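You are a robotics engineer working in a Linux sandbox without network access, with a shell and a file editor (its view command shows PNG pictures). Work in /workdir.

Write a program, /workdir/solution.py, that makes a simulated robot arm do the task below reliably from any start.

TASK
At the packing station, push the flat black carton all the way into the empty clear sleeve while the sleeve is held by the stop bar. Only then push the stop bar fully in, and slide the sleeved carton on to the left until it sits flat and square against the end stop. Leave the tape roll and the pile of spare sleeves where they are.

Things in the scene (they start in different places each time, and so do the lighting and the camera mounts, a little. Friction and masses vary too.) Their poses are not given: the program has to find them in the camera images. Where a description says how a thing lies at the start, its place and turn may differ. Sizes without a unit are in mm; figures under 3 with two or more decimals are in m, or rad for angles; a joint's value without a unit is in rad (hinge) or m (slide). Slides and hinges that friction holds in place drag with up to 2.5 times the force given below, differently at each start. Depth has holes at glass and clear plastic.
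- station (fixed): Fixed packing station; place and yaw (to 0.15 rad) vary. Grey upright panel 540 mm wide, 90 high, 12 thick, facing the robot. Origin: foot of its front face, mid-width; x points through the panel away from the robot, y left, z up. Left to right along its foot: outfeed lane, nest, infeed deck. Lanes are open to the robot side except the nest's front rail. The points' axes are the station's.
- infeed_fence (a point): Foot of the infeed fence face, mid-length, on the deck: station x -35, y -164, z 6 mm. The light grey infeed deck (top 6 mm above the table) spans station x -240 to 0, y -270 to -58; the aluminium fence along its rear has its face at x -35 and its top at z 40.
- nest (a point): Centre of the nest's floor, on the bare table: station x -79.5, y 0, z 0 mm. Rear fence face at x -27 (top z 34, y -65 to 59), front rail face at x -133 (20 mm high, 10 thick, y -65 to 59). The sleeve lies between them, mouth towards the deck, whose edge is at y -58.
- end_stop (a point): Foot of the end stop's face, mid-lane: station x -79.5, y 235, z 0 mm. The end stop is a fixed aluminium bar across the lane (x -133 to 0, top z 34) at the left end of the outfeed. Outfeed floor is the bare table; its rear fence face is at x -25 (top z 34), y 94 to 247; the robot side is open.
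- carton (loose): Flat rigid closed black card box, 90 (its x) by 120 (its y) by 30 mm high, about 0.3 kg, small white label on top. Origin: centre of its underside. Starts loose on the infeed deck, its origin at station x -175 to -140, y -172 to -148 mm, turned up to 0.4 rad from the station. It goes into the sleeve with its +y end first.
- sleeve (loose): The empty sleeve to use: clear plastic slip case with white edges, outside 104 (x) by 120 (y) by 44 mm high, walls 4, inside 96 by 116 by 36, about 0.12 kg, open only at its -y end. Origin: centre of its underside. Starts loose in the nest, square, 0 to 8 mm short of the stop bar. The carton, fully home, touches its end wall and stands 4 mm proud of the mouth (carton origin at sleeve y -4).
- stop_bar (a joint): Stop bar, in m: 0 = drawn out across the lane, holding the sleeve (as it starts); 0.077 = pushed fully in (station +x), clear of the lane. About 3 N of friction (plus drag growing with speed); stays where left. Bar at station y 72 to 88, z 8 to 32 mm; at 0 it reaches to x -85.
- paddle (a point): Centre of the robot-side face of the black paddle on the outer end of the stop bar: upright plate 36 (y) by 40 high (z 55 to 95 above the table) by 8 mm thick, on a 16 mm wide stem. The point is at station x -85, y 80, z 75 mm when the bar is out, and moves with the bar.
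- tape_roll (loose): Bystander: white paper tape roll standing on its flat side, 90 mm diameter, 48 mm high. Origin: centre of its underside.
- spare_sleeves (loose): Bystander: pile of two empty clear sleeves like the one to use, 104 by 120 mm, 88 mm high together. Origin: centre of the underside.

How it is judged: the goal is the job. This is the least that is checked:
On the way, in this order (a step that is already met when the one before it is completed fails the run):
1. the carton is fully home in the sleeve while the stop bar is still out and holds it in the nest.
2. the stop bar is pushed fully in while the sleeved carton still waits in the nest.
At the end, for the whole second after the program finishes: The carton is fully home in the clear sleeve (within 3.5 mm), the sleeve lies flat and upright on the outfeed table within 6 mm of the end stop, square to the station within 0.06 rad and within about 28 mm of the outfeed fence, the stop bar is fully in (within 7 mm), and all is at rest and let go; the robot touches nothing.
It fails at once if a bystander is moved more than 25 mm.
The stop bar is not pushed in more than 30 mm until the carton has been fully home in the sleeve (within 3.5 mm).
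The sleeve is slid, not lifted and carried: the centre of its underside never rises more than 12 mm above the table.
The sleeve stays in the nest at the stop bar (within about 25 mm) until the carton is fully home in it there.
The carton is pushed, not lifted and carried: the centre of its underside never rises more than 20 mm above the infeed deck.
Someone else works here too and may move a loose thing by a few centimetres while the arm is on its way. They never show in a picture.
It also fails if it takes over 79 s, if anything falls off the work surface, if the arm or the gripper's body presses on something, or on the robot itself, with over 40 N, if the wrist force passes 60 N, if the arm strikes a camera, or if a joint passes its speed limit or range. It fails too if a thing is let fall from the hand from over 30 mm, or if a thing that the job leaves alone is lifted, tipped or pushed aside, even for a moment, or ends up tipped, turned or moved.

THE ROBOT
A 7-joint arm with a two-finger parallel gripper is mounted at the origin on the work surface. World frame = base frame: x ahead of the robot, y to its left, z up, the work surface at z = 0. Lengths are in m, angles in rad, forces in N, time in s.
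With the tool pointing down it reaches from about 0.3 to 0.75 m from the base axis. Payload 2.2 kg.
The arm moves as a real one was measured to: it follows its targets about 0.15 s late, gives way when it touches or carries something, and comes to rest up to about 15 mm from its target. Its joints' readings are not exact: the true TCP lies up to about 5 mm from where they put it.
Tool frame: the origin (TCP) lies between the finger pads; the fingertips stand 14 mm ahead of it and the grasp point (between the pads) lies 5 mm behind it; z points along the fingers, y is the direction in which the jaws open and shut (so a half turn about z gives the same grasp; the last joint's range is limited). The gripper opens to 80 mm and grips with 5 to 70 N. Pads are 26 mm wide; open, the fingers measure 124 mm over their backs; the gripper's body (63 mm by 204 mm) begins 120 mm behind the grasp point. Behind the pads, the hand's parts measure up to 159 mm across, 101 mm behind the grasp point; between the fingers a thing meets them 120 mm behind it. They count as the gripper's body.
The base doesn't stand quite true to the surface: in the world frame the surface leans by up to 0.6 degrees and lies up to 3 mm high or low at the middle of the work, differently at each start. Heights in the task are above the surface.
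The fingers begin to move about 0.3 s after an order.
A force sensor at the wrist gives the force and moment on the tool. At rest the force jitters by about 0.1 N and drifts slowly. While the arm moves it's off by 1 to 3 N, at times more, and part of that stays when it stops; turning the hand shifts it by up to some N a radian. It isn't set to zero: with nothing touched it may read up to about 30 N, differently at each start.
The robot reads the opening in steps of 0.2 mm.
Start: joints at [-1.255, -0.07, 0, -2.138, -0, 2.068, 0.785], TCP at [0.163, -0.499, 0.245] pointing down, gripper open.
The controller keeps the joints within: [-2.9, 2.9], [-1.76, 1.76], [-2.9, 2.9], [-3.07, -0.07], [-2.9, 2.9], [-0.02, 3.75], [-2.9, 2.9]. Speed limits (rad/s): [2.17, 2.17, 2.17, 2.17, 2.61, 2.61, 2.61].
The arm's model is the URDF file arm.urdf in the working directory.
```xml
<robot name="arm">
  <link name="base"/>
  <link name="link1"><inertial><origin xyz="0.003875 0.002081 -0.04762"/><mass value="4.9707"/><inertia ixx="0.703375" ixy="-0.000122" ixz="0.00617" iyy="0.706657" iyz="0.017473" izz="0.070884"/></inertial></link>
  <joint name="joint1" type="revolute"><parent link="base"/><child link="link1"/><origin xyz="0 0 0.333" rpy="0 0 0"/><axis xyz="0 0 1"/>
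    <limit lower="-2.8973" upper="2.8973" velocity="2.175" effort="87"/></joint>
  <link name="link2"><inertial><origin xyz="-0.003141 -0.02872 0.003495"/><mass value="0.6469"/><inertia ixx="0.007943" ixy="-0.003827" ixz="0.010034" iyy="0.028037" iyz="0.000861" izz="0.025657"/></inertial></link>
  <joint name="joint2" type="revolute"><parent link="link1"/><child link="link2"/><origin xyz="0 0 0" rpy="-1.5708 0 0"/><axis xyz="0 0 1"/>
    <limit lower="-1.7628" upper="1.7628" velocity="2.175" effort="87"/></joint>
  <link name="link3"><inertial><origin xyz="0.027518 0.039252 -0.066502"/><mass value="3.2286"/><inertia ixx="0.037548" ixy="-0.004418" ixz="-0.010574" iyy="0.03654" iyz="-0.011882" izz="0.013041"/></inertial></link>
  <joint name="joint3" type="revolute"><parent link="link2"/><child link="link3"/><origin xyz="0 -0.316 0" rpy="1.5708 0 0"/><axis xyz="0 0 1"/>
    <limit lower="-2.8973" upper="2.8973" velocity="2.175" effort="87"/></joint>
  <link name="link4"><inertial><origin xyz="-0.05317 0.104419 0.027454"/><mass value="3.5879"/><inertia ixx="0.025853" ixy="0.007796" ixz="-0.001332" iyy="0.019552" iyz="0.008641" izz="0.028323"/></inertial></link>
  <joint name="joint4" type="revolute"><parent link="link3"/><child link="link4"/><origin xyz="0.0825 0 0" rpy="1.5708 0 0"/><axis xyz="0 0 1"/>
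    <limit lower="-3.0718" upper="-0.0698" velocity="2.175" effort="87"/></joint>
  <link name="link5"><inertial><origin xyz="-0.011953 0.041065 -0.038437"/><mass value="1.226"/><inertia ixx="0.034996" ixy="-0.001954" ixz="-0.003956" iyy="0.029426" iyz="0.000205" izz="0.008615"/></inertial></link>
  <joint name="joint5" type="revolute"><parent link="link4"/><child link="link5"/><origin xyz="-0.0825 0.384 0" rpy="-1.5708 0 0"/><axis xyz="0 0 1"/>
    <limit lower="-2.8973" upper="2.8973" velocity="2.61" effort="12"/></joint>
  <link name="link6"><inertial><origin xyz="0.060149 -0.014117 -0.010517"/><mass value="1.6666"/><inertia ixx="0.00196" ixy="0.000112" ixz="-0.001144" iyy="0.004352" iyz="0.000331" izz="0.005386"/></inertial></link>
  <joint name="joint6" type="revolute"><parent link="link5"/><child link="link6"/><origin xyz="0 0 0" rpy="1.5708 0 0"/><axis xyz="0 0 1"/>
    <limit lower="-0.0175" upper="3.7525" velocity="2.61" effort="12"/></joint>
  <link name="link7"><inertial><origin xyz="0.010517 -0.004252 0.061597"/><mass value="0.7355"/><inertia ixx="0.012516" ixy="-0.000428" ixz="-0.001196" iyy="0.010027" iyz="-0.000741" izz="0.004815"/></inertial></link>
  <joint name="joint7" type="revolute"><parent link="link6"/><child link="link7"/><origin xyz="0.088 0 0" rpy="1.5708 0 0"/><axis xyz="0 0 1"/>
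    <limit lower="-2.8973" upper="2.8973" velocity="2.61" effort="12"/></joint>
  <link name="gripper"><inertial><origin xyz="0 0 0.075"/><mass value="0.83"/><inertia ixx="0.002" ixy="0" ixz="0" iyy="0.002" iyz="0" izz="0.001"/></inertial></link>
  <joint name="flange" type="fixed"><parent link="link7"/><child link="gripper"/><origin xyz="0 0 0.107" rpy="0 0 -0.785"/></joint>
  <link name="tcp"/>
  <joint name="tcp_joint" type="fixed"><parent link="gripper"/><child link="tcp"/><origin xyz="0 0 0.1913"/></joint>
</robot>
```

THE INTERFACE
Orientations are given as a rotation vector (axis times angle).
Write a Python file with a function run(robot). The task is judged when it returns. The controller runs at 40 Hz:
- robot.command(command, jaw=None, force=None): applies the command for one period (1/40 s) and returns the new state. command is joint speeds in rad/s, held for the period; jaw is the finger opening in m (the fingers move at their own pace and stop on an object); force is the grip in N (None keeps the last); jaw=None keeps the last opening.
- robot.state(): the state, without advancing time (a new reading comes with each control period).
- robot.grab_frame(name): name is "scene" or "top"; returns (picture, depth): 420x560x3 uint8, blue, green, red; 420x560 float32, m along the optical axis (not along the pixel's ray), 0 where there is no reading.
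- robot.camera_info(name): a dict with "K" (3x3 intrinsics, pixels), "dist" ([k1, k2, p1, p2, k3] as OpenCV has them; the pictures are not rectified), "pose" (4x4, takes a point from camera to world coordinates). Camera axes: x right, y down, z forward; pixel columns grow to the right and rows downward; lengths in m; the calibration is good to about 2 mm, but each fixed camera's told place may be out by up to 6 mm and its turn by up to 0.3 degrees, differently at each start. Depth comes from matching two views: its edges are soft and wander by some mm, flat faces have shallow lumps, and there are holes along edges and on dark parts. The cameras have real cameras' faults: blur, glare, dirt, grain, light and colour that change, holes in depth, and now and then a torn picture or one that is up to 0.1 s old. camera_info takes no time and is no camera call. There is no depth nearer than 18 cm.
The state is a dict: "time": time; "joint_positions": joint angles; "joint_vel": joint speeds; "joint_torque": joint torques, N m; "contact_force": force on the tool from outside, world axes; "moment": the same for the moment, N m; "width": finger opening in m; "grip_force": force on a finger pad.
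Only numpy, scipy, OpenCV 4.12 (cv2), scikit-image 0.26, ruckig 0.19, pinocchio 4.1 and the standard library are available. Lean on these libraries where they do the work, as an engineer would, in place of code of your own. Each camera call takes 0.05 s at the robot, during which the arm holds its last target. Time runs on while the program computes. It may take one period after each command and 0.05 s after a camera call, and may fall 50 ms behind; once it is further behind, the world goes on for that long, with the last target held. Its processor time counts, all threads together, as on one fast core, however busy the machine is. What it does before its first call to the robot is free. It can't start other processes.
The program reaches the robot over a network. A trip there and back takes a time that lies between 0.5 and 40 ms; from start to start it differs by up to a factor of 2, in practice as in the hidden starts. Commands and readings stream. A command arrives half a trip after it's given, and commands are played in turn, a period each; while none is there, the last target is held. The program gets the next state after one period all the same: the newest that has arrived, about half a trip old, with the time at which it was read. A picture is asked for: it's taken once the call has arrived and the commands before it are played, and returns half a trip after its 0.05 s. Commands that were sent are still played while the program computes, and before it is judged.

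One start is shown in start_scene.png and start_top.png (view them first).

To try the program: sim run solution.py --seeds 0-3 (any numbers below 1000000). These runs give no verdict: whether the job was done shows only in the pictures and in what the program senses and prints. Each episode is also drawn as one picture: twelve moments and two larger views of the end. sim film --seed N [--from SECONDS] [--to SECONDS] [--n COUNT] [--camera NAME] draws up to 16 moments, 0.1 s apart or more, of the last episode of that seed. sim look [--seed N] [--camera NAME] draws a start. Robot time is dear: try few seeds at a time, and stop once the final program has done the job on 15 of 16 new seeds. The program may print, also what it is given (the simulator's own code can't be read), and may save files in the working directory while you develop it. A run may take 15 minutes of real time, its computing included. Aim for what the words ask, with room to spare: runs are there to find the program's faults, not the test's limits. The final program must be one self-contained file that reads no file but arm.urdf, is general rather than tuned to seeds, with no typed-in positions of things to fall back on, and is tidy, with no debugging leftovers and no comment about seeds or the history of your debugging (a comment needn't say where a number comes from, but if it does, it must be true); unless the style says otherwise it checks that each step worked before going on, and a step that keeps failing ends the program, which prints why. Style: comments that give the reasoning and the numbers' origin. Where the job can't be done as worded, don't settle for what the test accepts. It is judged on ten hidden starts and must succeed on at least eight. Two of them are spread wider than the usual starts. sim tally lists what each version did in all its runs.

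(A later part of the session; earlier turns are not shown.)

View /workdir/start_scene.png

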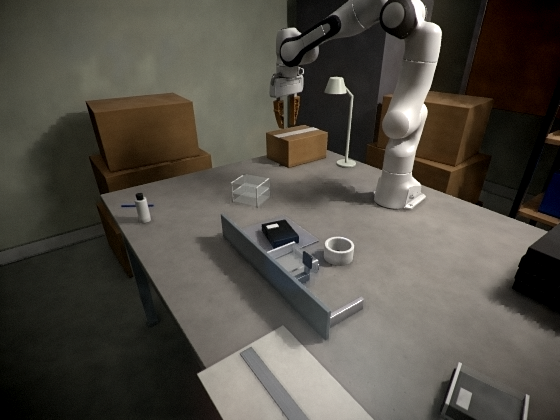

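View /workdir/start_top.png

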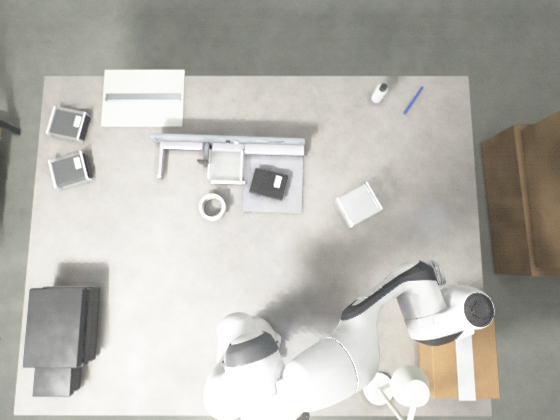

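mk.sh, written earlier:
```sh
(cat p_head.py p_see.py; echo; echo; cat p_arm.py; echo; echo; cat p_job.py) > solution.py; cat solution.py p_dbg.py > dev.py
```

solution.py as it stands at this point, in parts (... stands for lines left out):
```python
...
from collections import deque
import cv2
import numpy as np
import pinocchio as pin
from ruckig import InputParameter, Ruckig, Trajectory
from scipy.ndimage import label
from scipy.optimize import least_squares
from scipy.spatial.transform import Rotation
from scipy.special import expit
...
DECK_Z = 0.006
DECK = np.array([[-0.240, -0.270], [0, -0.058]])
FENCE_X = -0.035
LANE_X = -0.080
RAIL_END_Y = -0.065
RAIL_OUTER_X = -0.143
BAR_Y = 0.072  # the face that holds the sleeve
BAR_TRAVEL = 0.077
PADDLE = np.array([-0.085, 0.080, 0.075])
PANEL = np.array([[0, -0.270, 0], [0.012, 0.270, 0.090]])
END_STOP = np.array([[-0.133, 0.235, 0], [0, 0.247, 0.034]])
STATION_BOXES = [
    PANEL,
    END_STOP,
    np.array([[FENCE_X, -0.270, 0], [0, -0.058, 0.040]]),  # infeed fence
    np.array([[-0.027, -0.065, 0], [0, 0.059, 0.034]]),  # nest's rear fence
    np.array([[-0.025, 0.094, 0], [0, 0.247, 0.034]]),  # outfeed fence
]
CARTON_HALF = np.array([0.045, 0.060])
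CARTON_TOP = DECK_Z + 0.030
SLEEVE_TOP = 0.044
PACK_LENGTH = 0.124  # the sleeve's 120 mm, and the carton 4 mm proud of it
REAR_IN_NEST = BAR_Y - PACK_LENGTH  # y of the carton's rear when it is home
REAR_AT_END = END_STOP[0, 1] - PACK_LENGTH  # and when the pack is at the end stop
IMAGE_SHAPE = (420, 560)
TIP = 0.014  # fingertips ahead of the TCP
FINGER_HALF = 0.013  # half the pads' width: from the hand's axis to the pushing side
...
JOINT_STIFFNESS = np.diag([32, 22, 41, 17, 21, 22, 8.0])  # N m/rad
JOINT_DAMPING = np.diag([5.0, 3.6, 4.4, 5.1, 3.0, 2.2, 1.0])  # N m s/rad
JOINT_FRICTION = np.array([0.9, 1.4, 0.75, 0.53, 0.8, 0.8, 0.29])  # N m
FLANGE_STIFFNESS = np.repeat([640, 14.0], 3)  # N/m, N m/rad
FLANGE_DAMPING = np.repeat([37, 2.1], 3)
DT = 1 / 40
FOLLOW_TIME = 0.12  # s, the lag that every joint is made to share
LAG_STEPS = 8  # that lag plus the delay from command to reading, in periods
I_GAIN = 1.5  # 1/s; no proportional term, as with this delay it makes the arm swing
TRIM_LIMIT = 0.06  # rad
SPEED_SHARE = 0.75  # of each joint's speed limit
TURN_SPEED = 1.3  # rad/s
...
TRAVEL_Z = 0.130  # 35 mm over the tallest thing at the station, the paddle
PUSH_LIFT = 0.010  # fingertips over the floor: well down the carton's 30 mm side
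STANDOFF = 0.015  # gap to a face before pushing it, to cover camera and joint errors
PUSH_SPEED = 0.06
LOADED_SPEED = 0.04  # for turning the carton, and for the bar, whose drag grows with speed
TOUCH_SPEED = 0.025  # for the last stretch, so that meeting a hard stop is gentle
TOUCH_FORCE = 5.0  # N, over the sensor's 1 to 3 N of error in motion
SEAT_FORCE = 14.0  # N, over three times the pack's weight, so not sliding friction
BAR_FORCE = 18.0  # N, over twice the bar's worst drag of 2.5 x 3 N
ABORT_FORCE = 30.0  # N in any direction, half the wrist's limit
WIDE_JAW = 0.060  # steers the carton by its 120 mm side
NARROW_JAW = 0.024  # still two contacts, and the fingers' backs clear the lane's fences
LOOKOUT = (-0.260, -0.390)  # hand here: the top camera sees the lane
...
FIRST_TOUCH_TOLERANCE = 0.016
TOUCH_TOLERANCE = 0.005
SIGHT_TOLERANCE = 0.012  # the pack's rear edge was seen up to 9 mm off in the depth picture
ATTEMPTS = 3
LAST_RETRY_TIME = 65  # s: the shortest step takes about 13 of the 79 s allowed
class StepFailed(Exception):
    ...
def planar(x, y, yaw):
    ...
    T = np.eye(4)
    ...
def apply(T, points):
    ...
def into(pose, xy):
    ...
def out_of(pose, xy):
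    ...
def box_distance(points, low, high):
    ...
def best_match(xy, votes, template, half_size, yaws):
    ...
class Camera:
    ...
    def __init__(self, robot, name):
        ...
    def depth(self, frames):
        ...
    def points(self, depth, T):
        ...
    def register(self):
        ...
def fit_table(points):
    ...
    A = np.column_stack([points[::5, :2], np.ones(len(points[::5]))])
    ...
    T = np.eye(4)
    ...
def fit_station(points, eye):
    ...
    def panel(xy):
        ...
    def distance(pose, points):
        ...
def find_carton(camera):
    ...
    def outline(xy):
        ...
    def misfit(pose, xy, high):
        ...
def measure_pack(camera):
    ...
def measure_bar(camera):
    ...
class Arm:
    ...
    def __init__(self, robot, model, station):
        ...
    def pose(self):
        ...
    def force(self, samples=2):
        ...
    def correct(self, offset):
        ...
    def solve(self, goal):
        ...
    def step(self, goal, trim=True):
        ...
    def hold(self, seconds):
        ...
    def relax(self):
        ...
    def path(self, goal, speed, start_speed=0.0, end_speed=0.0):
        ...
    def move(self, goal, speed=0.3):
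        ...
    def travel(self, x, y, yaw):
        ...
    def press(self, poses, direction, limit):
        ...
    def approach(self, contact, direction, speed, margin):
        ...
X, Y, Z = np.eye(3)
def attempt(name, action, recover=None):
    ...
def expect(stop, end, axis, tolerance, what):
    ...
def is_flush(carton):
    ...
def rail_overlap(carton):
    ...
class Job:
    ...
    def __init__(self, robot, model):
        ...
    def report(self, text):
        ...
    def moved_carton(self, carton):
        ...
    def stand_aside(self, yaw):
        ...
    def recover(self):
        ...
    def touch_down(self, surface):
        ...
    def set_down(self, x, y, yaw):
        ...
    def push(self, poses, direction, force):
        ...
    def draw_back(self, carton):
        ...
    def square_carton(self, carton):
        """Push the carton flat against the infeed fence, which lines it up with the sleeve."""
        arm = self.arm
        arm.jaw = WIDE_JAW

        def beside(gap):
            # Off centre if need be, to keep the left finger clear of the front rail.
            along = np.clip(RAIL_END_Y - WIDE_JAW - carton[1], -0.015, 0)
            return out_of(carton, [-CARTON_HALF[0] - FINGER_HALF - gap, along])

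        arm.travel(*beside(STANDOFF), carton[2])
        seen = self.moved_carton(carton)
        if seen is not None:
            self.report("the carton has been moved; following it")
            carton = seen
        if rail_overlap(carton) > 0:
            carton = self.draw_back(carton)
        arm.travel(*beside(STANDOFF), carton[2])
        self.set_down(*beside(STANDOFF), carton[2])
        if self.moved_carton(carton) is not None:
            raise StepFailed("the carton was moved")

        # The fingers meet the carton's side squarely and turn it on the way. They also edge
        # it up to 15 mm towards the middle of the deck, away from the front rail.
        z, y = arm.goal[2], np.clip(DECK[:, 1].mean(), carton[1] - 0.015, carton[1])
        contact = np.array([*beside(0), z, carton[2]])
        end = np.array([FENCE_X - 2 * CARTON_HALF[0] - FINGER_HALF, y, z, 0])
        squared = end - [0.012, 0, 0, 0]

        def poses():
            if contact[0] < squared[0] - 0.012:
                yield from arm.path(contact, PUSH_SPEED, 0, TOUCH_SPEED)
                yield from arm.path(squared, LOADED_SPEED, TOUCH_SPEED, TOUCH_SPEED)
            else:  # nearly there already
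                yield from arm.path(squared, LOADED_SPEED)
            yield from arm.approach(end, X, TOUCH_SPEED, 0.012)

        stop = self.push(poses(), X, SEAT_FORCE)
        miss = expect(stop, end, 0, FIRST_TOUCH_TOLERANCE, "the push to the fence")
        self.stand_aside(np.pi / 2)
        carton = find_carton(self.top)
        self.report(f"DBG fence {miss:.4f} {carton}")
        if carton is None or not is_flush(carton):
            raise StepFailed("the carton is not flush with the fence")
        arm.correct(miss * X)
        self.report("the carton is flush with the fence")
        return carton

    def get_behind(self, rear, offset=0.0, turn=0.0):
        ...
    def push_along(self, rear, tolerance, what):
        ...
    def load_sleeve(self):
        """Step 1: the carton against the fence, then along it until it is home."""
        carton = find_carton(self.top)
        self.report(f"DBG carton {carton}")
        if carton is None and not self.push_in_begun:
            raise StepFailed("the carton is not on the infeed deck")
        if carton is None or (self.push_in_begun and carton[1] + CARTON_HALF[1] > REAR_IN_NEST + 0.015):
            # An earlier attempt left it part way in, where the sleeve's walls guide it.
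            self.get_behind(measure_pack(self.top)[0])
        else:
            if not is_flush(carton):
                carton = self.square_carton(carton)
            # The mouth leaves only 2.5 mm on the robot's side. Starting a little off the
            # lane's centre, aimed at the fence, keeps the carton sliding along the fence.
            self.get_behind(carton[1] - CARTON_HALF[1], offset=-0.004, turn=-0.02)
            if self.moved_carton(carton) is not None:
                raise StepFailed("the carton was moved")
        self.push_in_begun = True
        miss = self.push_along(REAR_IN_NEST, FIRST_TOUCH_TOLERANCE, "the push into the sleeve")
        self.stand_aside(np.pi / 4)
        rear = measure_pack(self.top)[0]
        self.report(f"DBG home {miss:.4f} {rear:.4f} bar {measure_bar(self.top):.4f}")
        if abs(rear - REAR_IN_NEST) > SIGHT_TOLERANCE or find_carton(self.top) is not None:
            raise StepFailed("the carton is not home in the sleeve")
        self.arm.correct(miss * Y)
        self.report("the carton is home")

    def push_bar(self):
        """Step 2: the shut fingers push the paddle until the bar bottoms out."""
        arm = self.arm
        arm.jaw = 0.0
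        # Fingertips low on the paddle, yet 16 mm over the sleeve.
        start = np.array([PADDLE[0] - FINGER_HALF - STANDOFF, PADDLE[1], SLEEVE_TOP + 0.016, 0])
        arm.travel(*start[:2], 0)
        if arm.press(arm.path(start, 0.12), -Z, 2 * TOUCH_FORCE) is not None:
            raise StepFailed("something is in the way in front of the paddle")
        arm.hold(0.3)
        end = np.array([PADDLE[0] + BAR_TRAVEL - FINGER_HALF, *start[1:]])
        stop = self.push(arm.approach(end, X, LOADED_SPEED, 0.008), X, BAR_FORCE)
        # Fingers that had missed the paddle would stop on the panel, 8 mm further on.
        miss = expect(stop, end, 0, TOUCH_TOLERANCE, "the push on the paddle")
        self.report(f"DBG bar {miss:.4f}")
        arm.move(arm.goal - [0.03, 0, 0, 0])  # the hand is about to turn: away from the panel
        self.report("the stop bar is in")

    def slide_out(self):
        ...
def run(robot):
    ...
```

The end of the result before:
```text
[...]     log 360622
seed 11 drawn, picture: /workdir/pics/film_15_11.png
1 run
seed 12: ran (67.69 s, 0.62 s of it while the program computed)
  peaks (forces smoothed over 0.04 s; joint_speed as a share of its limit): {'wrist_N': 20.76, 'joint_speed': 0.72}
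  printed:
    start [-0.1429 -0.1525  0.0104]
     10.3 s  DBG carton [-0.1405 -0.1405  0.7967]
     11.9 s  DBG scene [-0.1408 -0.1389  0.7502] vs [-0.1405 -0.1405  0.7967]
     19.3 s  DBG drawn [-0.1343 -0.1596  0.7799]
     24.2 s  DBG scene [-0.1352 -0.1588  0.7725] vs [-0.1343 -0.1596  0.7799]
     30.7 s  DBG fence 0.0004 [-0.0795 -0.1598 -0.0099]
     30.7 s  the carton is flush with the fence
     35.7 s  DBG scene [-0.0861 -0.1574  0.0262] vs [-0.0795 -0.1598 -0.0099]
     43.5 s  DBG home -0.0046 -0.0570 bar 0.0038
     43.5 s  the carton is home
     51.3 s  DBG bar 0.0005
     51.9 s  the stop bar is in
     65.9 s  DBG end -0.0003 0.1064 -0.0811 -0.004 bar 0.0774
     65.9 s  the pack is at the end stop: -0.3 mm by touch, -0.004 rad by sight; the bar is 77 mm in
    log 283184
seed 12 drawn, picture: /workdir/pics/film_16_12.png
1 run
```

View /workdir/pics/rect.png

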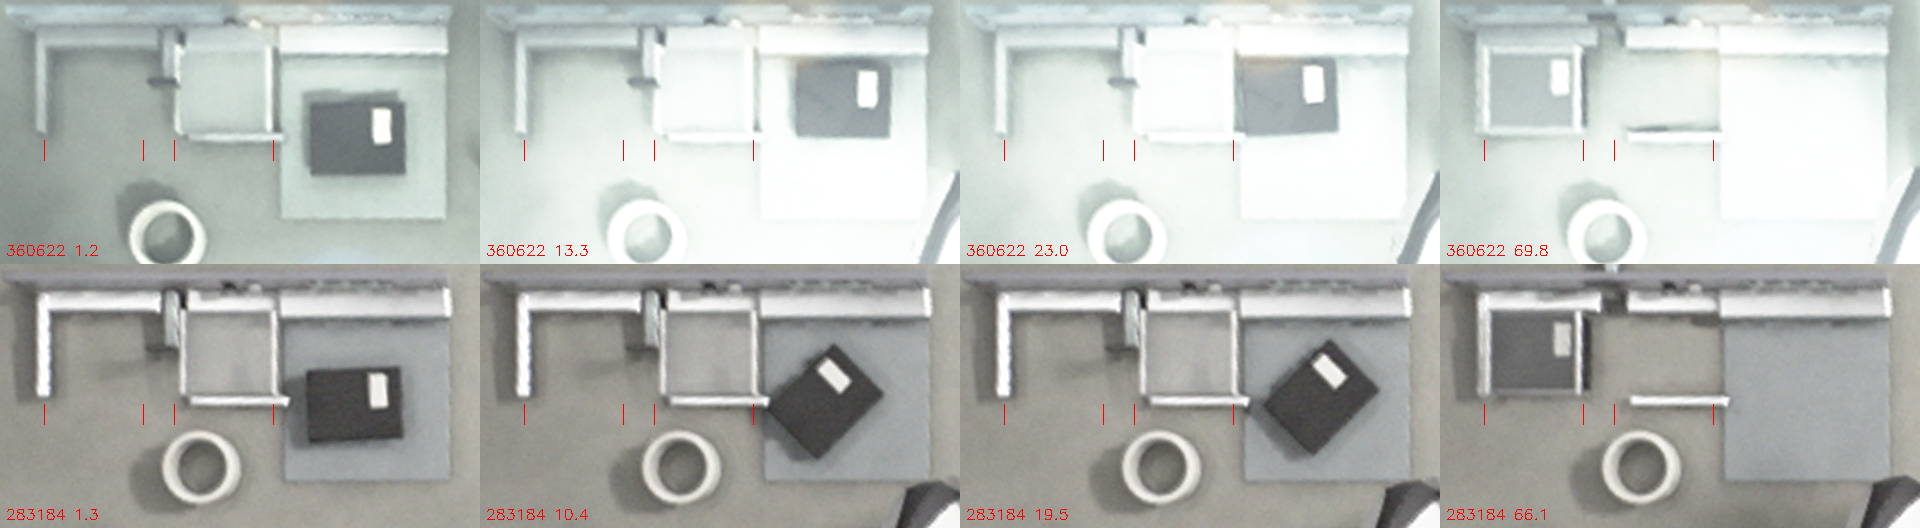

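```bash
cd /workdir; sed -i '/DBG/d' p_job.py; python3 - <<'E'
s=open('p_job.py').read()
s=s.replace('''        miss = expect(stop, end, 0, TOUCH_TOLERANCE, "the push on the paddle")''','''        expect(stop, end, 0, TOUCH_TOLERANCE, "the push on the paddle")''')
s=s.replace('''self.report("the carton is home")''','''self.report(f"the carton is home: {1000 * miss:+.1f} mm by touch, "
                    f"{1000 * (rear - REAR_IN_NEST):+.1f} mm by sight")''')
s=s.replace('''        self.report("the carton is flush with the fence")''','''        self.report(f"the carton is flush with the fence: {1000 * miss:+.1f} mm by touch")''')
open('p_job.py','w').write(s)
E
sh mk.sh; cat solution.py; awk 'length>112' solution.py
```

```text
"""Sleeve a carton at the packing station, release the stop bar and slide the pack out.

Everything is pushed with the flat sides of the two fingers. The cameras say where to
start each push; the station's own faces (fence, stop bar, end stop) say where it ends,
and the wrist force says when. Lengths are in m, in the station's frame unless noted.
"""
from collections import deque

import cv2
import numpy as np
import pinocchio as pin
from ruckig import InputParameter, Ruckig, Trajectory
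from scipy.ndimage import label
from scipy.optimize import least_squares
from scipy.spatial.transform import Rotation
from scipy.special import expit

# Dimensions from the task's description. A box is its [low, high] corners.
DECK_Z = 0.006
DECK = np.array([[-0.240, -0.270], [0, -0.058]])
FENCE_X = -0.035
LANE_X = -0.080
RAIL_END_Y = -0.065
RAIL_OUTER_X = -0.143
BAR_Y = 0.072  # the face that holds the sleeve
BAR_TRAVEL = 0.077
PADDLE = np.array([-0.085, 0.080, 0.075])
PANEL = np.array([[0, -0.270, 0], [0.012, 0.270, 0.090]])
END_STOP = np.array([[-0.133, 0.235, 0], [0, 0.247, 0.034]])
STATION_BOXES = [
    PANEL,
    END_STOP,
    np.array([[FENCE_X, -0.270, 0], [0, -0.058, 0.040]]),  # infeed fence
    np.array([[-0.027, -0.065, 0], [0, 0.059, 0.034]]),  # nest's rear fence
    np.array([[-0.025, 0.094, 0], [0, 0.247, 0.034]]),  # outfeed fence
]
CARTON_HALF = np.array([0.045, 0.060])
CARTON_TOP = DECK_Z + 0.030
SLEEVE_TOP = 0.044
PACK_LENGTH = 0.124  # the sleeve's 120 mm, and the carton 4 mm proud of it
REAR_IN_NEST = BAR_Y - PACK_LENGTH  # y of the carton's rear when it is home
REAR_AT_END = END_STOP[0, 1] - PACK_LENGTH  # and when the pack is at the end stop
IMAGE_SHAPE = (420, 560)
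TIP = 0.014  # fingertips ahead of the TCP
FINGER_HALF = 0.013  # half the pads' width: from the hand's axis to the pushing side

# The arm behaves like springs and dampers at the joints and at the flange, with dry joint
# friction. The values were fitted to logged free moves and rounded; joint 5 hardly moves in
# this job, so its friction is copied from joint 6.
JOINT_STIFFNESS = np.diag([32, 22, 41, 17, 21, 22, 8.0])  # N m/rad
JOINT_DAMPING = np.diag([5.0, 3.6, 4.4, 5.1, 3.0, 2.2, 1.0])  # N m s/rad
JOINT_FRICTION = np.array([0.9, 1.4, 0.75, 0.53, 0.8, 0.8, 0.29])  # N m
FLANGE_STIFFNESS = np.repeat([640, 14.0], 3)  # N/m, N m/rad
FLANGE_DAMPING = np.repeat([37, 2.1], 3)
DT = 1 / 40
FOLLOW_TIME = 0.12  # s, the lag that every joint is made to share
LAG_STEPS = 8  # that lag plus the delay from command to reading, in periods
I_GAIN = 1.5  # 1/s; no proportional term, as with this delay it makes the arm swing
TRIM_LIMIT = 0.06  # rad
SPEED_SHARE = 0.75  # of each joint's speed limit
TURN_SPEED = 1.3  # rad/s

# Pushing.
TRAVEL_Z = 0.130  # 35 mm over the tallest thing at the station, the paddle
PUSH_LIFT = 0.010  # fingertips over the floor: well down the carton's 30 mm side
STANDOFF = 0.015  # gap to a face before pushing it, to cover camera and joint errors
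PUSH_SPEED = 0.06
LOADED_SPEED = 0.04  # for turning the carton, and for the bar, whose drag grows with speed
TOUCH_SPEED = 0.025  # for the last stretch, so that meeting a hard stop is gentle
TOUCH_FORCE = 5.0  # N, over the sensor's 1 to 3 N of error in motion
SEAT_FORCE = 14.0  # N, over three times the pack's weight, so not sliding friction
BAR_FORCE = 18.0  # N, over twice the bar's worst drag of 2.5 x 3 N
ABORT_FORCE = 30.0  # N in any direction, half the wrist's limit
WIDE_JAW = 0.060  # steers the carton by its 120 mm side
NARROW_JAW = 0.024  # still two contacts, and the fingers' backs clear the lane's fences
LOOKOUT = (-0.260, -0.390)  # hand here: the top camera sees the lane

# Checks. The first touch along an axis has the cameras' and the joint readings' errors in
# it, and calibrates them away; later touches were seen to agree within 2 mm.
FIRST_TOUCH_TOLERANCE = 0.016
TOUCH_TOLERANCE = 0.005
SIGHT_TOLERANCE = 0.012  # the pack's rear edge was seen up to 9 mm off in the depth picture
ATTEMPTS = 3
LAST_RETRY_TIME = 65  # s: the shortest step takes about 13 of the 79 s allowed


class StepFailed(Exception):
    """A step could not be done; the message says why."""


# ---------------------------------------------------------------- perception

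def planar(x, y, yaw):
    """4x4 transform of a pose in the plane."""
    T = np.eye(4)
    T[:3, :3] = Rotation.from_euler("z", yaw).as_matrix()
    T[:2, 3] = x, y
    return T


def apply(T, points):
    return points @ T[:3, :3].T + T[:3, 3]


def into(pose, xy):
    """Plane points expressed in the frame pose = (x, y, yaw)."""
    c, s = np.cos(pose[2]), np.sin(pose[2])
    return (xy - pose[:2]) @ np.array([[c, -s], [s, c]])


def out_of(pose, xy):
    """The inverse of into()."""
    c, s = np.cos(pose[2]), np.sin(pose[2])
    return np.asarray(xy) @ np.array([[c, s], [-s, c]]) + pose[:2]


def box_distance(points, low, high):
    """Signed distance from points to an axis-aligned box, in 2 or 3 dimensions."""
    d = np.maximum(low - points, points - high)
    return np.linalg.norm(np.maximum(d, 0), axis=-1) + np.minimum(d.max(axis=-1), 0)


def best_match(xy, votes, template, half_size, yaws):
    """Coarse pose (x, y, yaw) at which template(x, y) collects the most votes.

    The votes are averaged into cells, so near and far surfaces count alike, and
    cells without a depth reading count neither for nor against.
    """
    cell = 0.005
    low = xy.min(axis=0)
    index = tuple(np.round((xy - low) / cell).astype(int).T)
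    total = np.zeros((index[0].max() + 1, index[1].max() + 1), np.float32)
    count = np.zeros_like(total)
    np.add.at(total, index, votes)
    np.add.at(count, index, 1)
    total /= np.maximum(count, 1)
    n = int(half_size / cell)
    grid = np.moveaxis(np.mgrid[-n:n + 1, -n:n + 1], 0, -1) * cell
    best, best_score = None, -np.inf
    for yaw in yaws:
        kernel = template(into(np.array([0, 0, yaw]), grid)).astype(np.float32)
        score = cv2.filter2D(total, -1, kernel, borderType=cv2.BORDER_CONSTANT)
        if score.max() > best_score:
            best_score = score.max()
            best = np.append(low + cell * np.array(np.unravel_index(score.argmax(), score.shape)), yaw)
    return best


class Camera:
    """One depth camera, registered on the station.

    A camera's told pose can be out by over 10 mm at the table. So each camera finds the
    table and the station for itself, and measures everything else relative to them.
    """

    def __init__(self, robot, name):
        self.robot, self.name = robot, name
        info = robot.camera_info(name)
        self.to_world = np.asarray(info["pose"])
        pixels = np.moveaxis(np.indices(IMAGE_SHAPE)[::-1], 0, -1).reshape(-1, 1, 2).astype(float)
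        rays = cv2.undistortPoints(pixels, np.asarray(info["K"]), np.asarray(info["dist"]))
        self.rays = np.column_stack([rays[:, 0], np.ones(len(rays))])
        self.to_station = None

    def depth(self, frames):
        """Flat depth image, 0 in holes. The median outvotes a torn or stale frame."""
        stack = [self.robot.grab_frame(self.name)[1].ravel() for _ in range(frames)]
        return np.sort(stack, axis=0)[frames // 2]

    def points(self, depth, T):
        return apply(T, self.rays[depth > 0] * depth[depth > 0, None])

    def register(self):
        """Find the table and the station; return the station's pose in the world."""
        points = self.points(self.depth(5), self.to_world)
        # The arm's working reach, with a margin for the station's size.
        reach = np.hypot(points[:, 0], points[:, 1])
        points = points[(points[:, 0] > 0.25) & (reach < 0.9) & (np.abs(points[:, 1]) < 0.5)]
        table = fit_table(points)
        to_table = np.linalg.inv(table)
        pose = fit_station(apply(to_table, points), apply(to_table, self.to_world[:3, 3]))
        station = table @ planar(*pose)
        self.to_station = np.linalg.inv(station) @ self.to_world
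        return station


def fit_table(points):
    """Pose of the table plane: least squares over an ever thinner slab."""
    A = np.column_stack([points[::5, :2], np.ones(len(points[::5]))])
    z = points[::5, 2]
    plane = np.zeros(3)
    for slab in (0.025, 0.012, 0.006, 0.004, 0.004):
        near = np.abs(z - A @ plane) < slab
        plane = np.linalg.lstsq(A[near], z[near], rcond=None)[0]
    T = np.eye(4)
    T[:3, :3] = Rotation.from_rotvec([plane[1], -plane[0], 0]).as_matrix()
    T[2, 3] = plane[2]
    return T


def fit_station(points, eye):
    """Station pose (x, y, yaw) from points seen from eye, both relative to the table plane."""
    points = points[points[:, 2] < 0.12]

    # The panel is the only long, thin thing that stands more than 60 mm high.
    def panel(xy):
        d = box_distance(xy, PANEL[0, :2], PANEL[1, :2])
        return (d < 0.004) + 0.2 * (d < 0.025) - 0.2 * (d < 0.05)

    tall = points[points[:, 2] > 0.06]
    if len(tall) < 100:
        raise StepFailed("the station's panel is not in view")
    pose = best_match(tall[:, :2], np.ones(len(tall)), panel, 0.33, np.arange(-0.4, 0.41, 0.02))

    # Only faces turned to the camera may take points. Otherwise the near face of a
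    # 12 mm plate fits the model's far face just as well.
    eye = np.append(into(pose, eye[:2]), eye[2])
    faces = []
    for box in STATION_BOXES:
        for axis in range(3):
            if not box[0, axis] <= eye[axis] <= box[1, axis]:
                faces.append(box.copy())
                faces[-1][:, axis] = np.clip(eye[axis], *box[:, axis])

    def distance(pose, points):
        local = np.column_stack([into(pose, points[:, :2]), points[:, 2]])
        return np.min([box_distance(local, *face) for face in faces], axis=0)

    raised = points[points[:, 2] > 0.015]
    raised = raised[distance(pose, raised) < 0.04]
    for gate in (0.025, 0.010):
        near = raised[distance(pose, raised) < gate]
        pose = least_squares(distance, pose, args=(near,), loss="cauchy", f_scale=0.003,
                             x_scale=0.01, ftol=1e-5).x
    # The end stop is what fixes the fit along the panel, so it has to be there.
    local = np.column_stack([into(pose, near[:, :2]), near[:, 2]])
    on_stop = (box_distance(local, *END_STOP) < 0.005) & (local[:, 0] < -0.04)
    if on_stop.sum() < 25 or np.median(distance(pose, near)) > 0.004:
        raise StepFailed("the station's shape does not fit the depth picture")
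    return pose


def find_carton(camera):
    """The carton's pose (x, y, yaw) on the infeed, or None if it is not seen there.

    Its colour is no guide, since glare can make it as grey as the deck. Instead points
    at the height of its top must lie inside its outline, and points at deck height outside.
    """
    points = camera.points(camera.depth(3), camera.to_station)
    x, y, z = points.T
    # The deck and 70 to 80 mm around it, less the fence and the nest.
    keep = (x > -0.32) & (x < FENCE_X - 0.006) & (y > -0.34) & (y < 0) & (z < CARTON_TOP + 0.012)
    keep &= (y < RAIL_END_Y - 0.005) | (x < RAIL_OUTER_X - 0.005)
    xy = points[keep, :2]
    high = np.clip((z[keep] - DECK_Z) / (CARTON_TOP - DECK_Z) * 2 - 0.5, 0, 1)
    if (high > 0.5).sum() < 150:  # its top covers 400 to 900 pixels
        return None

    def outline(xy):
        return box_distance(xy, -CARTON_HALF, CARTON_HALF)

    def misfit(pose, xy, high):
        return expit(-outline(into(pose, xy)) / 0.0015) - high

    pose = best_match(xy, 2 * high - 1, lambda xy: outline(xy) < 0, 0.08, np.arange(-0.8, 0.81, 0.08))
    near = np.abs(outline(into(pose, xy))) < 0.015
    pose = least_squares(misfit, pose, args=(xy[near], high[near]), x_scale=[0.01, 0.01, 0.1]).x
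    inside = high[outline(into(pose, xy)) < -0.004]
    return pose if len(inside) >= 150 and inside.mean() > 0.85 else None


def measure_pack(camera):
    """The sleeve as seen from above: (y of the pack's rear, x of its centre, yaw).

    Clear plastic gives no depth, so the sleeve is the large hole in the lane. The pack is
    that hole and whatever of the carton's height adjoins it.
    """
    depth = camera.depth(3)
    eye, rays = camera.to_station[:3, 3], camera.rays @ camera.to_station[:3, :3].T
    xy = eye[:2] + rays[:, :2] * ((CARTON_TOP - eye[2]) / rays[:, 2:])
    off_lane, along = np.abs(xy[:, 0] - LANE_X), np.abs(xy[:, 1]) < PANEL[1, 1]

    holes, _ = label(((depth == 0) & along & (off_lane < 0.09)).reshape(IMAGE_SHAPE))
    sizes = np.bincount(holes.ravel(), minlength=2)[1:]
    if sizes.max() < 400:  # the sleeve's top covers about 900 pixels
        raise StepFailed("the sleeve is not in the lane")
    sleeve = xy[holes.ravel() == sizes.argmax() + 1]
    centre, _, degrees = cv2.minAreaRect(sleeve.astype(np.float32))
    yaw = np.radians((degrees + 45) % 90 - 45)

    # Walk back from the sleeve's centre until less than half the lane's width is filled.
    lane = along & (off_lane < 0.030)
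    height = eye[2] + rays[lane, 2] * depth[lane]
    filled = (depth[lane] == 0) | (height > (DECK_Z + CARTON_TOP) / 2)
    for y in np.arange(centre[1], PANEL[0, 1], -0.001):
        if np.average(filled, weights=np.exp(-0.5 * ((xy[lane, 1] - y) / 0.0015) ** 2)) < 0.5:
            break
    return y, centre[0], yaw


def measure_bar(camera):
    """How far the stop bar is pushed in, from the paddle's near edge as seen from above."""
    x, y, z = camera.points(camera.depth(3), camera.to_station).T
    paddle = (np.abs(y - PADDLE[1]) < 0.012) & (np.abs(z - 0.085) < 0.02) & (x > -0.12) & (x < 0.01)
    if paddle.sum() < 5:
        raise StepFailed("the paddle is not in view")
    return np.percentile(x[paddle], 10) - PADDLE[0]


# ---------------------------------------------------------------- arm

class Arm:
    """Moves the fingertips in the station's frame, with the tool pointing down.

    A hand pose is (x, y, z, yaw): the point between the fingertips, and the hand's turn.
    At yaw 0 the jaws open along station y, at pi/2 along station x.
    """

    def __init__(self, robot, model, station):
        self.robot, self.model, self.station = robot, model, station.copy()
        self.data = model.createData()
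        self.tcp, self.flange = model.getFrameId("tcp"), model.getFrameId("gripper")
        self.state = robot.state()
        self.q_ref = np.array(self.state["joint_positions"])
        self.q_sent = self.q_ref.copy()
        self.trim, self.lead = np.zeros(7), np.zeros(7)
        self.history = deque([self.q_ref.copy()] * LAG_STEPS, maxlen=LAG_STEPS)
        self.forces = deque([np.array(self.state["contact_force"])], maxlen=8)
        self.jaw = None
        self.goal = self.pose()

    def pose(self):
        """The hand's pose by the joint readings."""
        pin.framesForwardKinematics(self.model, self.data, np.array(self.state["joint_positions"]))
        T = np.linalg.inv(self.station) @ self.data.oMf[self.tcp].homogeneous
        return np.append(T[:3, 3] + TIP * T[:3, 2], np.arctan2(T[1, 0], T[0, 0]))

    def force(self, samples=2):
< truncated lines 339-384 >
...)
        self.forces.append(np.array(self.state["contact_force"]))

    def hold(self, seconds):
        for _ in range(round(seconds / DT)):
            self.step(self.goal)

    def relax(self):
        """Stop pressing: take the present pose as the goal and drop the wound-up trim."""
        self.goal = self.pose()
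        self.q_ref = self.solve(self.goal)
        self.history.extend([self.q_ref] * LAG_STEPS)
        self.trim[:] = 0

    def path(self, goal, speed, start_speed=0.0, end_speed=0.0):
        """Jerk-limited straight line from the last commanded pose, one pose per period."""
        start, delta = self.goal, np.array(goal, float) - self.goal
        length = max(np.linalg.norm(delta[:3]), abs(delta[3]) * speed / TURN_SPEED, 1e-5)
        request, plan = InputParameter(1), Trajectory(1)
        request.current_position, request.target_position = [0.0], [length]
        request.current_velocity, request.target_velocity = [start_speed], [end_speed]
        request.max_velocity, request.max_acceleration, request.max_jerk = [speed], [0.8], [5.0]
        Ruckig(1).calculate(request, plan)
        for t in np.arange(DT, plan.duration + DT, DT):
            yield start + delta * plan.at_time(min(t, plan.duration))[0][0] / length

    def move(self, goal, speed=0.3):
        for pose in self.path(goal, speed):
            self.step(pose)

    def travel(self, x, y, yaw):
        """Straight up to the travel height, then across."""
        if self.goal[2] < TRAVEL_Z - 0.005:
            self.move([*self.goal[:2], TRAVEL_Z, self.goal[3]], 0.2)
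        self.move([x, y, TRAVEL_Z, yaw])
        self.hold(0.25)

    def press(self, poses, direction, limit):
        """Follow poses until the hand meets limit N against direction.

        Returns the hand's pose at that moment, or None if the way was free.
        """
        zero = self.force(8)
        for pose in poses:
            self.step(pose)
            force = self.force() - zero
            if -force @ direction > limit or np.linalg.norm(force) > ABORT_FORCE:
                self.relax()
                return self.goal.copy()
        return None

    def approach(self, contact, direction, speed, margin):
        """Poses to an expected contact: slow from margin before it until well past it."""
        direction = np.append(direction, 0)
        slow_from = contact - margin * direction
        if (slow_from - self.goal) @ direction > 0.004:
            yield from self.path(slow_from, speed, end_speed=TOUCH_SPEED)
        # The arm is soft: the goal must get about 15 mm past a stop to build the force.
        while (self.goal - contact) @ direction < margin + 0.020:
            yield self.goal + TOUCH_SPEED * DT * direction


# ---------------------------------------------------------------- the job

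X, Y, Z = np.eye(3)


def attempt(name, action, recover=None):
    """Run a step, which checks itself, until it works or has failed ATTEMPTS times."""
    for _ in range(ATTEMPTS):
        try:
            return action()
        except StepFailed as failure:
            reason = f"{name}: {failure}"
            print(reason)
            if recover is not None and not recover():
                break
    raise StepFailed(reason)


def expect(stop, end, axis, tolerance, what):
    """Check that a push met its stop where it should; return by how much it differs."""
    if stop is None:
        raise StepFailed(f"{what} met no resistance")
    miss = stop[axis] - end[axis]
    if abs(miss) > tolerance:
        raise StepFailed(f"{what} stopped {1000 * miss:+.0f} mm from where it should")
    return miss


def is_flush(carton):
    """Against the infeed fence, to within what the top camera can tell."""
    return carton[0] + CARTON_HALF[0] > FENCE_X - 0.004 and abs(carton[2]) < 0.06


def rail_overlap(carton):
    """How far the carton reaches in behind the nest's front rail, with 4 mm of margin."""
    corners = out_of(carton, CARTON_HALF * [[1, 1], [-1, 1]])
    outside = corners[corners[:, 0] < RAIL_OUTER_X, 1]
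    return outside.max(initial=-np.inf) - RAIL_END_Y + 0.004


class Job:
    """The three steps. Each one checks itself, and can be repeated from the lookout."""

    def __init__(self, robot, model):
        self.top, self.scene = Camera(robot, "top"), Camera(robot, "scene")
        views = [attempt("finding the station from above", self.top.register)]
        try:
            views.append(attempt("finding the station from the side", self.scene.register))
        except StepFailed:
            print("Going on with the top camera alone")
            self.scene = None
        # The two cameras' errors are independent, so their mean is the better estimate.
        station = np.mean(views, axis=0)
        station[:3, :3] = Rotation.from_matrix(np.array(views)[:, :3, :3]).mean().as_matrix()
        self.arm = Arm(robot, model, station)
        self.push_in_begun = False
        self.slide_begun = False

    def report(self, text):
        print(f"{self.arm.state['time']:5.1f} s  {text}")

    def moved_carton(self, carton):
        """The carton's new pose if someone has moved it, else None.

        The arm now hides it from above, but the scene camera looks in from the far side.
        The two cameras were seen to disagree by up to 11 mm when nothing had moved.
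        """
        seen = find_carton(self.scene) if self.scene else None
        if seen is None or (np.linalg.norm(seen[:2] - carton[:2]) < 0.015 and abs(seen[2] - carton[2]) < 0.2):
            return None
        return seen

    def stand_aside(self, yaw):
        """Clear the top camera's view, turning the hand for the next push on the way."""
        self.arm.travel(*LOOKOUT, yaw)

    def recover(self):
        """Withdraw after a failed step; say whether there is time to try it again."""
        self.stand_aside(self.arm.goal[3])
        return self.arm.state["time"] < LAST_RETRY_TIME

    def touch_down(self, surface):
        """Lower the fingers until they feel the surface at this hand pose; return its miss."""
        arm = self.arm
        above = np.array([*surface[:2], SLEEVE_TOP + 0.015, surface[3]])
        touch = arm.press(arm.path(above, 0.2), -Z, 2 * TOUCH_FORCE)
        if touch is None:
            arm.hold(0.2)
            touch = arm.press(arm.approach(surface, -Z, PUSH_SPEED, 0.012), -Z, TOUCH_FORCE)
        return expect(touch, surface, 2, FIRST_TOUCH_TOLERANCE, "lowering the fingers")

    def set_down(self, x, y, yaw):
        """Find the floor by touch and lift the fingers to pushing height above it."""
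        arm = self.arm
        if box_distance(np.array([x, y]), *DECK) < 0:
            arm.correct(self.touch_down(np.array([x, y, DECK_Z, yaw])) * Z)
            lift = PUSH_LIFT
        else:
            # The fingers may land on the deck's rim or the table; clear the deck either way.
            self.touch_down(np.array([x, y, DECK_Z / 2, yaw]))
            lift = PUSH_LIFT + DECK_Z
        arm.move([x, y, arm.goal[2] + lift, yaw], PUSH_SPEED)
        arm.hold(0.3)

    def push(self, poses, direction, force):
        """Push until something holds, then back off so that the fingers can lift clear."""
        stop = self.arm.press(poses, direction, force)
        self.arm.move(self.arm.goal - 0.012 * np.append(direction, 0), PUSH_SPEED)
        return stop

    def draw_back(self, carton):
        """Slide the carton to the right, out from behind the front rail; return its pose.

        The rail and the tape roll leave no safe room for the fingers at its left end, so
        they rest on its top instead: the pads grip it better than the deck does.
        """
        arm = self.arm
        arm.travel(*carton)
        self.touch_down(np.array([*carton[:2], CARTON_TOP, carton[2]]))
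        # Aiming 12 mm low presses with about 13 N. The 25 mm are margin and the arm's give.
        for shift in ([0, 0, -0.012, 0], [0, -rail_overlap(carton) - 0.025, 0, 0]):
            for pose in arm.path(arm.goal + shift, LOADED_SPEED):
                arm.step(pose, trim=False)
        arm.hold(0.2)
        arm.relax()
        self.stand_aside(0)
        carton = find_carton(self.top)
        if carton is None or rail_overlap(carton) > 0:
            raise StepFailed("the carton is caught behind the front rail")
        return carton

    def square_carton(self, carton):
        """Push the carton flat against the infeed fence, which lines it up with the sleeve."""
        arm = self.arm
        arm.jaw = WIDE_JAW

        def beside(gap):
            # Off centre if need be, to keep the left finger clear of the front rail.
            along = np.clip(RAIL_END_Y - WIDE_JAW - carton[1], -0.015, 0)
            return out_of(carton, [-CARTON_HALF[0] - FINGER_HALF - gap, along])

        arm.travel(*beside(STANDOFF), carton[2])
        seen = self.moved_carton(carton)
        if seen is not None:
            self.report("the carton has been moved; following it")
            carton = seen
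        if rail_overlap(carton) > 0:
            carton = self.draw_back(carton)
        arm.travel(*beside(STANDOFF), carton[2])
        self.set_down(*beside(STANDOFF), carton[2])
        if self.moved_carton(carton) is not None:
            raise StepFailed("the carton was moved")

        # The fingers meet the carton's side squarely and turn it on the way. They also edge
        # it up to 15 mm towards the middle of the deck, away from the front rail.
        z, y = arm.goal[2], np.clip(DECK[:, 1].mean(), carton[1] - 0.015, carton[1])
        contact = np.array([*beside(0), z, carton[2]])
        end = np.array([FENCE_X - 2 * CARTON_HALF[0] - FINGER_HALF, y, z, 0])
        squared = end - [0.012, 0, 0, 0]

        def poses():
            if contact[0] < squared[0] - 0.012:
                yield from arm.path(contact, PUSH_SPEED, 0, TOUCH_SPEED)
                yield from arm.path(squared, LOADED_SPEED, TOUCH_SPEED, TOUCH_SPEED)
            else:  # nearly there already
                yield from arm.path(squared, LOADED_SPEED)
            yield from arm.approach(end, X, TOUCH_SPEED, 0.012)

        stop = self.push(poses(), X, SEAT_FORCE)
        miss = expect(stop, end, 0, FIRST_TOUCH_TOLERANCE, "the push to the fence")
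        self.stand_aside(np.pi / 2)
        carton = find_carton(self.top)
        if carton is None or not is_flush(carton):
            raise StepFailed("the carton is not flush with the fence")
        arm.correct(miss * X)
        self.report(f"the carton is flush with the fence: {1000 * miss:+.1f} mm by touch")
        return carton

    def get_behind(self, rear, offset=0.0, turn=0.0):
        """Put the fingers down in the lane, behind an end face at y = rear."""
        self.arm.jaw = NARROW_JAW
        start = LANE_X + offset, rear - FINGER_HALF - STANDOFF, np.pi / 2 + turn
        self.arm.travel(*start)
        self.set_down(*start)

    def push_along(self, rear, tolerance, what):
        """Push along the lane until the carton's rear is held at y = rear; return the miss."""
        end = np.array([LANE_X, rear - FINGER_HALF, self.arm.goal[2], np.pi / 2])
        stop = self.push(self.arm.approach(end, Y, PUSH_SPEED, tolerance + 0.003), Y, SEAT_FORCE)
        return expect(stop, end, 1, tolerance, what)

    def load_sleeve(self):
        """Step 1: the carton against the fence, then along it until it is home."""
        carton = find_carton(self.top)
        if carton is None and not self.push_in_begun:
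            raise StepFailed("the carton is not on the infeed deck")
        if carton is None or (self.push_in_begun and carton[1] + CARTON_HALF[1] > REAR_IN_NEST + 0.015):
            # An earlier attempt left it part way in, where the sleeve's walls guide it.
            self.get_behind(measure_pack(self.top)[0])
        else:
            if not is_flush(carton):
                carton = self.square_carton(carton)
            # The mouth leaves only 2.5 mm on the robot's side. Starting a little off the
            # lane's centre, aimed at the fence, keeps the carton sliding along the fence.
            self.get_behind(carton[1] - CARTON_HALF[1], offset=-0.004, turn=-0.02)
            if self.moved_carton(carton) is not None:
                raise StepFailed("the carton was moved")
        self.push_in_begun = True
        miss = self.push_along(REAR_IN_NEST, FIRST_TOUCH_TOLERANCE, "the push into the sleeve")
        self.stand_aside(np.pi / 4)
        rear = measure_pack(self.top)[0]
        if abs(rear - REAR_IN_NEST) > SIGHT_TOLERANCE or find_carton(self.top) is not None:
            raise StepFailed("the carton is not home in the sleeve")
        self.arm.correct(miss * Y)
        self.report(f"the carton is home: {1000 * miss:+.1f} mm by touch, "
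                    f"{1000 * (rear - REAR_IN_NEST):+.1f} mm by sight")

    def push_bar(self):
        """Step 2: the shut fingers push the paddle until the bar bottoms out."""
        arm = self.arm
        arm.jaw = 0.0
        # Fingertips low on the paddle, yet 16 mm over the sleeve.
        start = np.array([PADDLE[0] - FINGER_HALF - STANDOFF, PADDLE[1], SLEEVE_TOP + 0.016, 0])
        arm.travel(*start[:2], 0)
        if arm.press(arm.path(start, 0.12), -Z, 2 * TOUCH_FORCE) is not None:
            raise StepFailed("something is in the way in front of the paddle")
        arm.hold(0.3)
        end = np.array([PADDLE[0] + BAR_TRAVEL - FINGER_HALF, *start[1:]])
        stop = self.push(arm.approach(end, X, LOADED_SPEED, 0.008), X, BAR_FORCE)
        # Fingers that had missed the paddle would stop on the panel, 8 mm further on.
        expect(stop, end, 0, TOUCH_TOLERANCE, "the push on the paddle")
        arm.move(arm.goal - [0.03, 0, 0, 0])  # the hand is about to turn: away from the panel
        self.report("the stop bar is in")

    def slide_out(self):
        """Step 3: on to the end stop. Pushing the carton, not the sleeve, keeps it home."""
        rear = measure_pack(self.top)[0] if self.slide_begun else REAR_IN_NEST
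        self.slide_begun = True
        self.get_behind(rear)
        miss = self.push_along(REAR_AT_END, TOUCH_TOLERANCE, "the push to the end stop")
        self.stand_aside(np.pi / 2)
        rear, x, yaw = measure_pack(self.top)
        if abs(rear - REAR_AT_END) > SIGHT_TOLERANCE or abs(x - LANE_X) > 0.020 or abs(yaw) > 0.05:
            raise StepFailed("the pack is not square against the end stop")
        self.report(f"the pack is at the end stop: {1000 * miss:+.1f} mm by touch, {yaw:+.3f} rad by sight; "
                    f"the bar is {1000 * measure_bar(self.top):.0f} mm in")


def run(robot):
    model = pin.buildModelFromUrdf("arm.urdf")
    try:
        job = Job(robot, model)
        attempt("loading the sleeve", job.load_sleeve, job.recover)
        attempt("pushing the stop bar", job.push_bar, job.recover)
        attempt("sliding the pack out", job.slide_out, job.recover)
    except StepFailed as failure:
        print(f"Gave up on {failure}")
```

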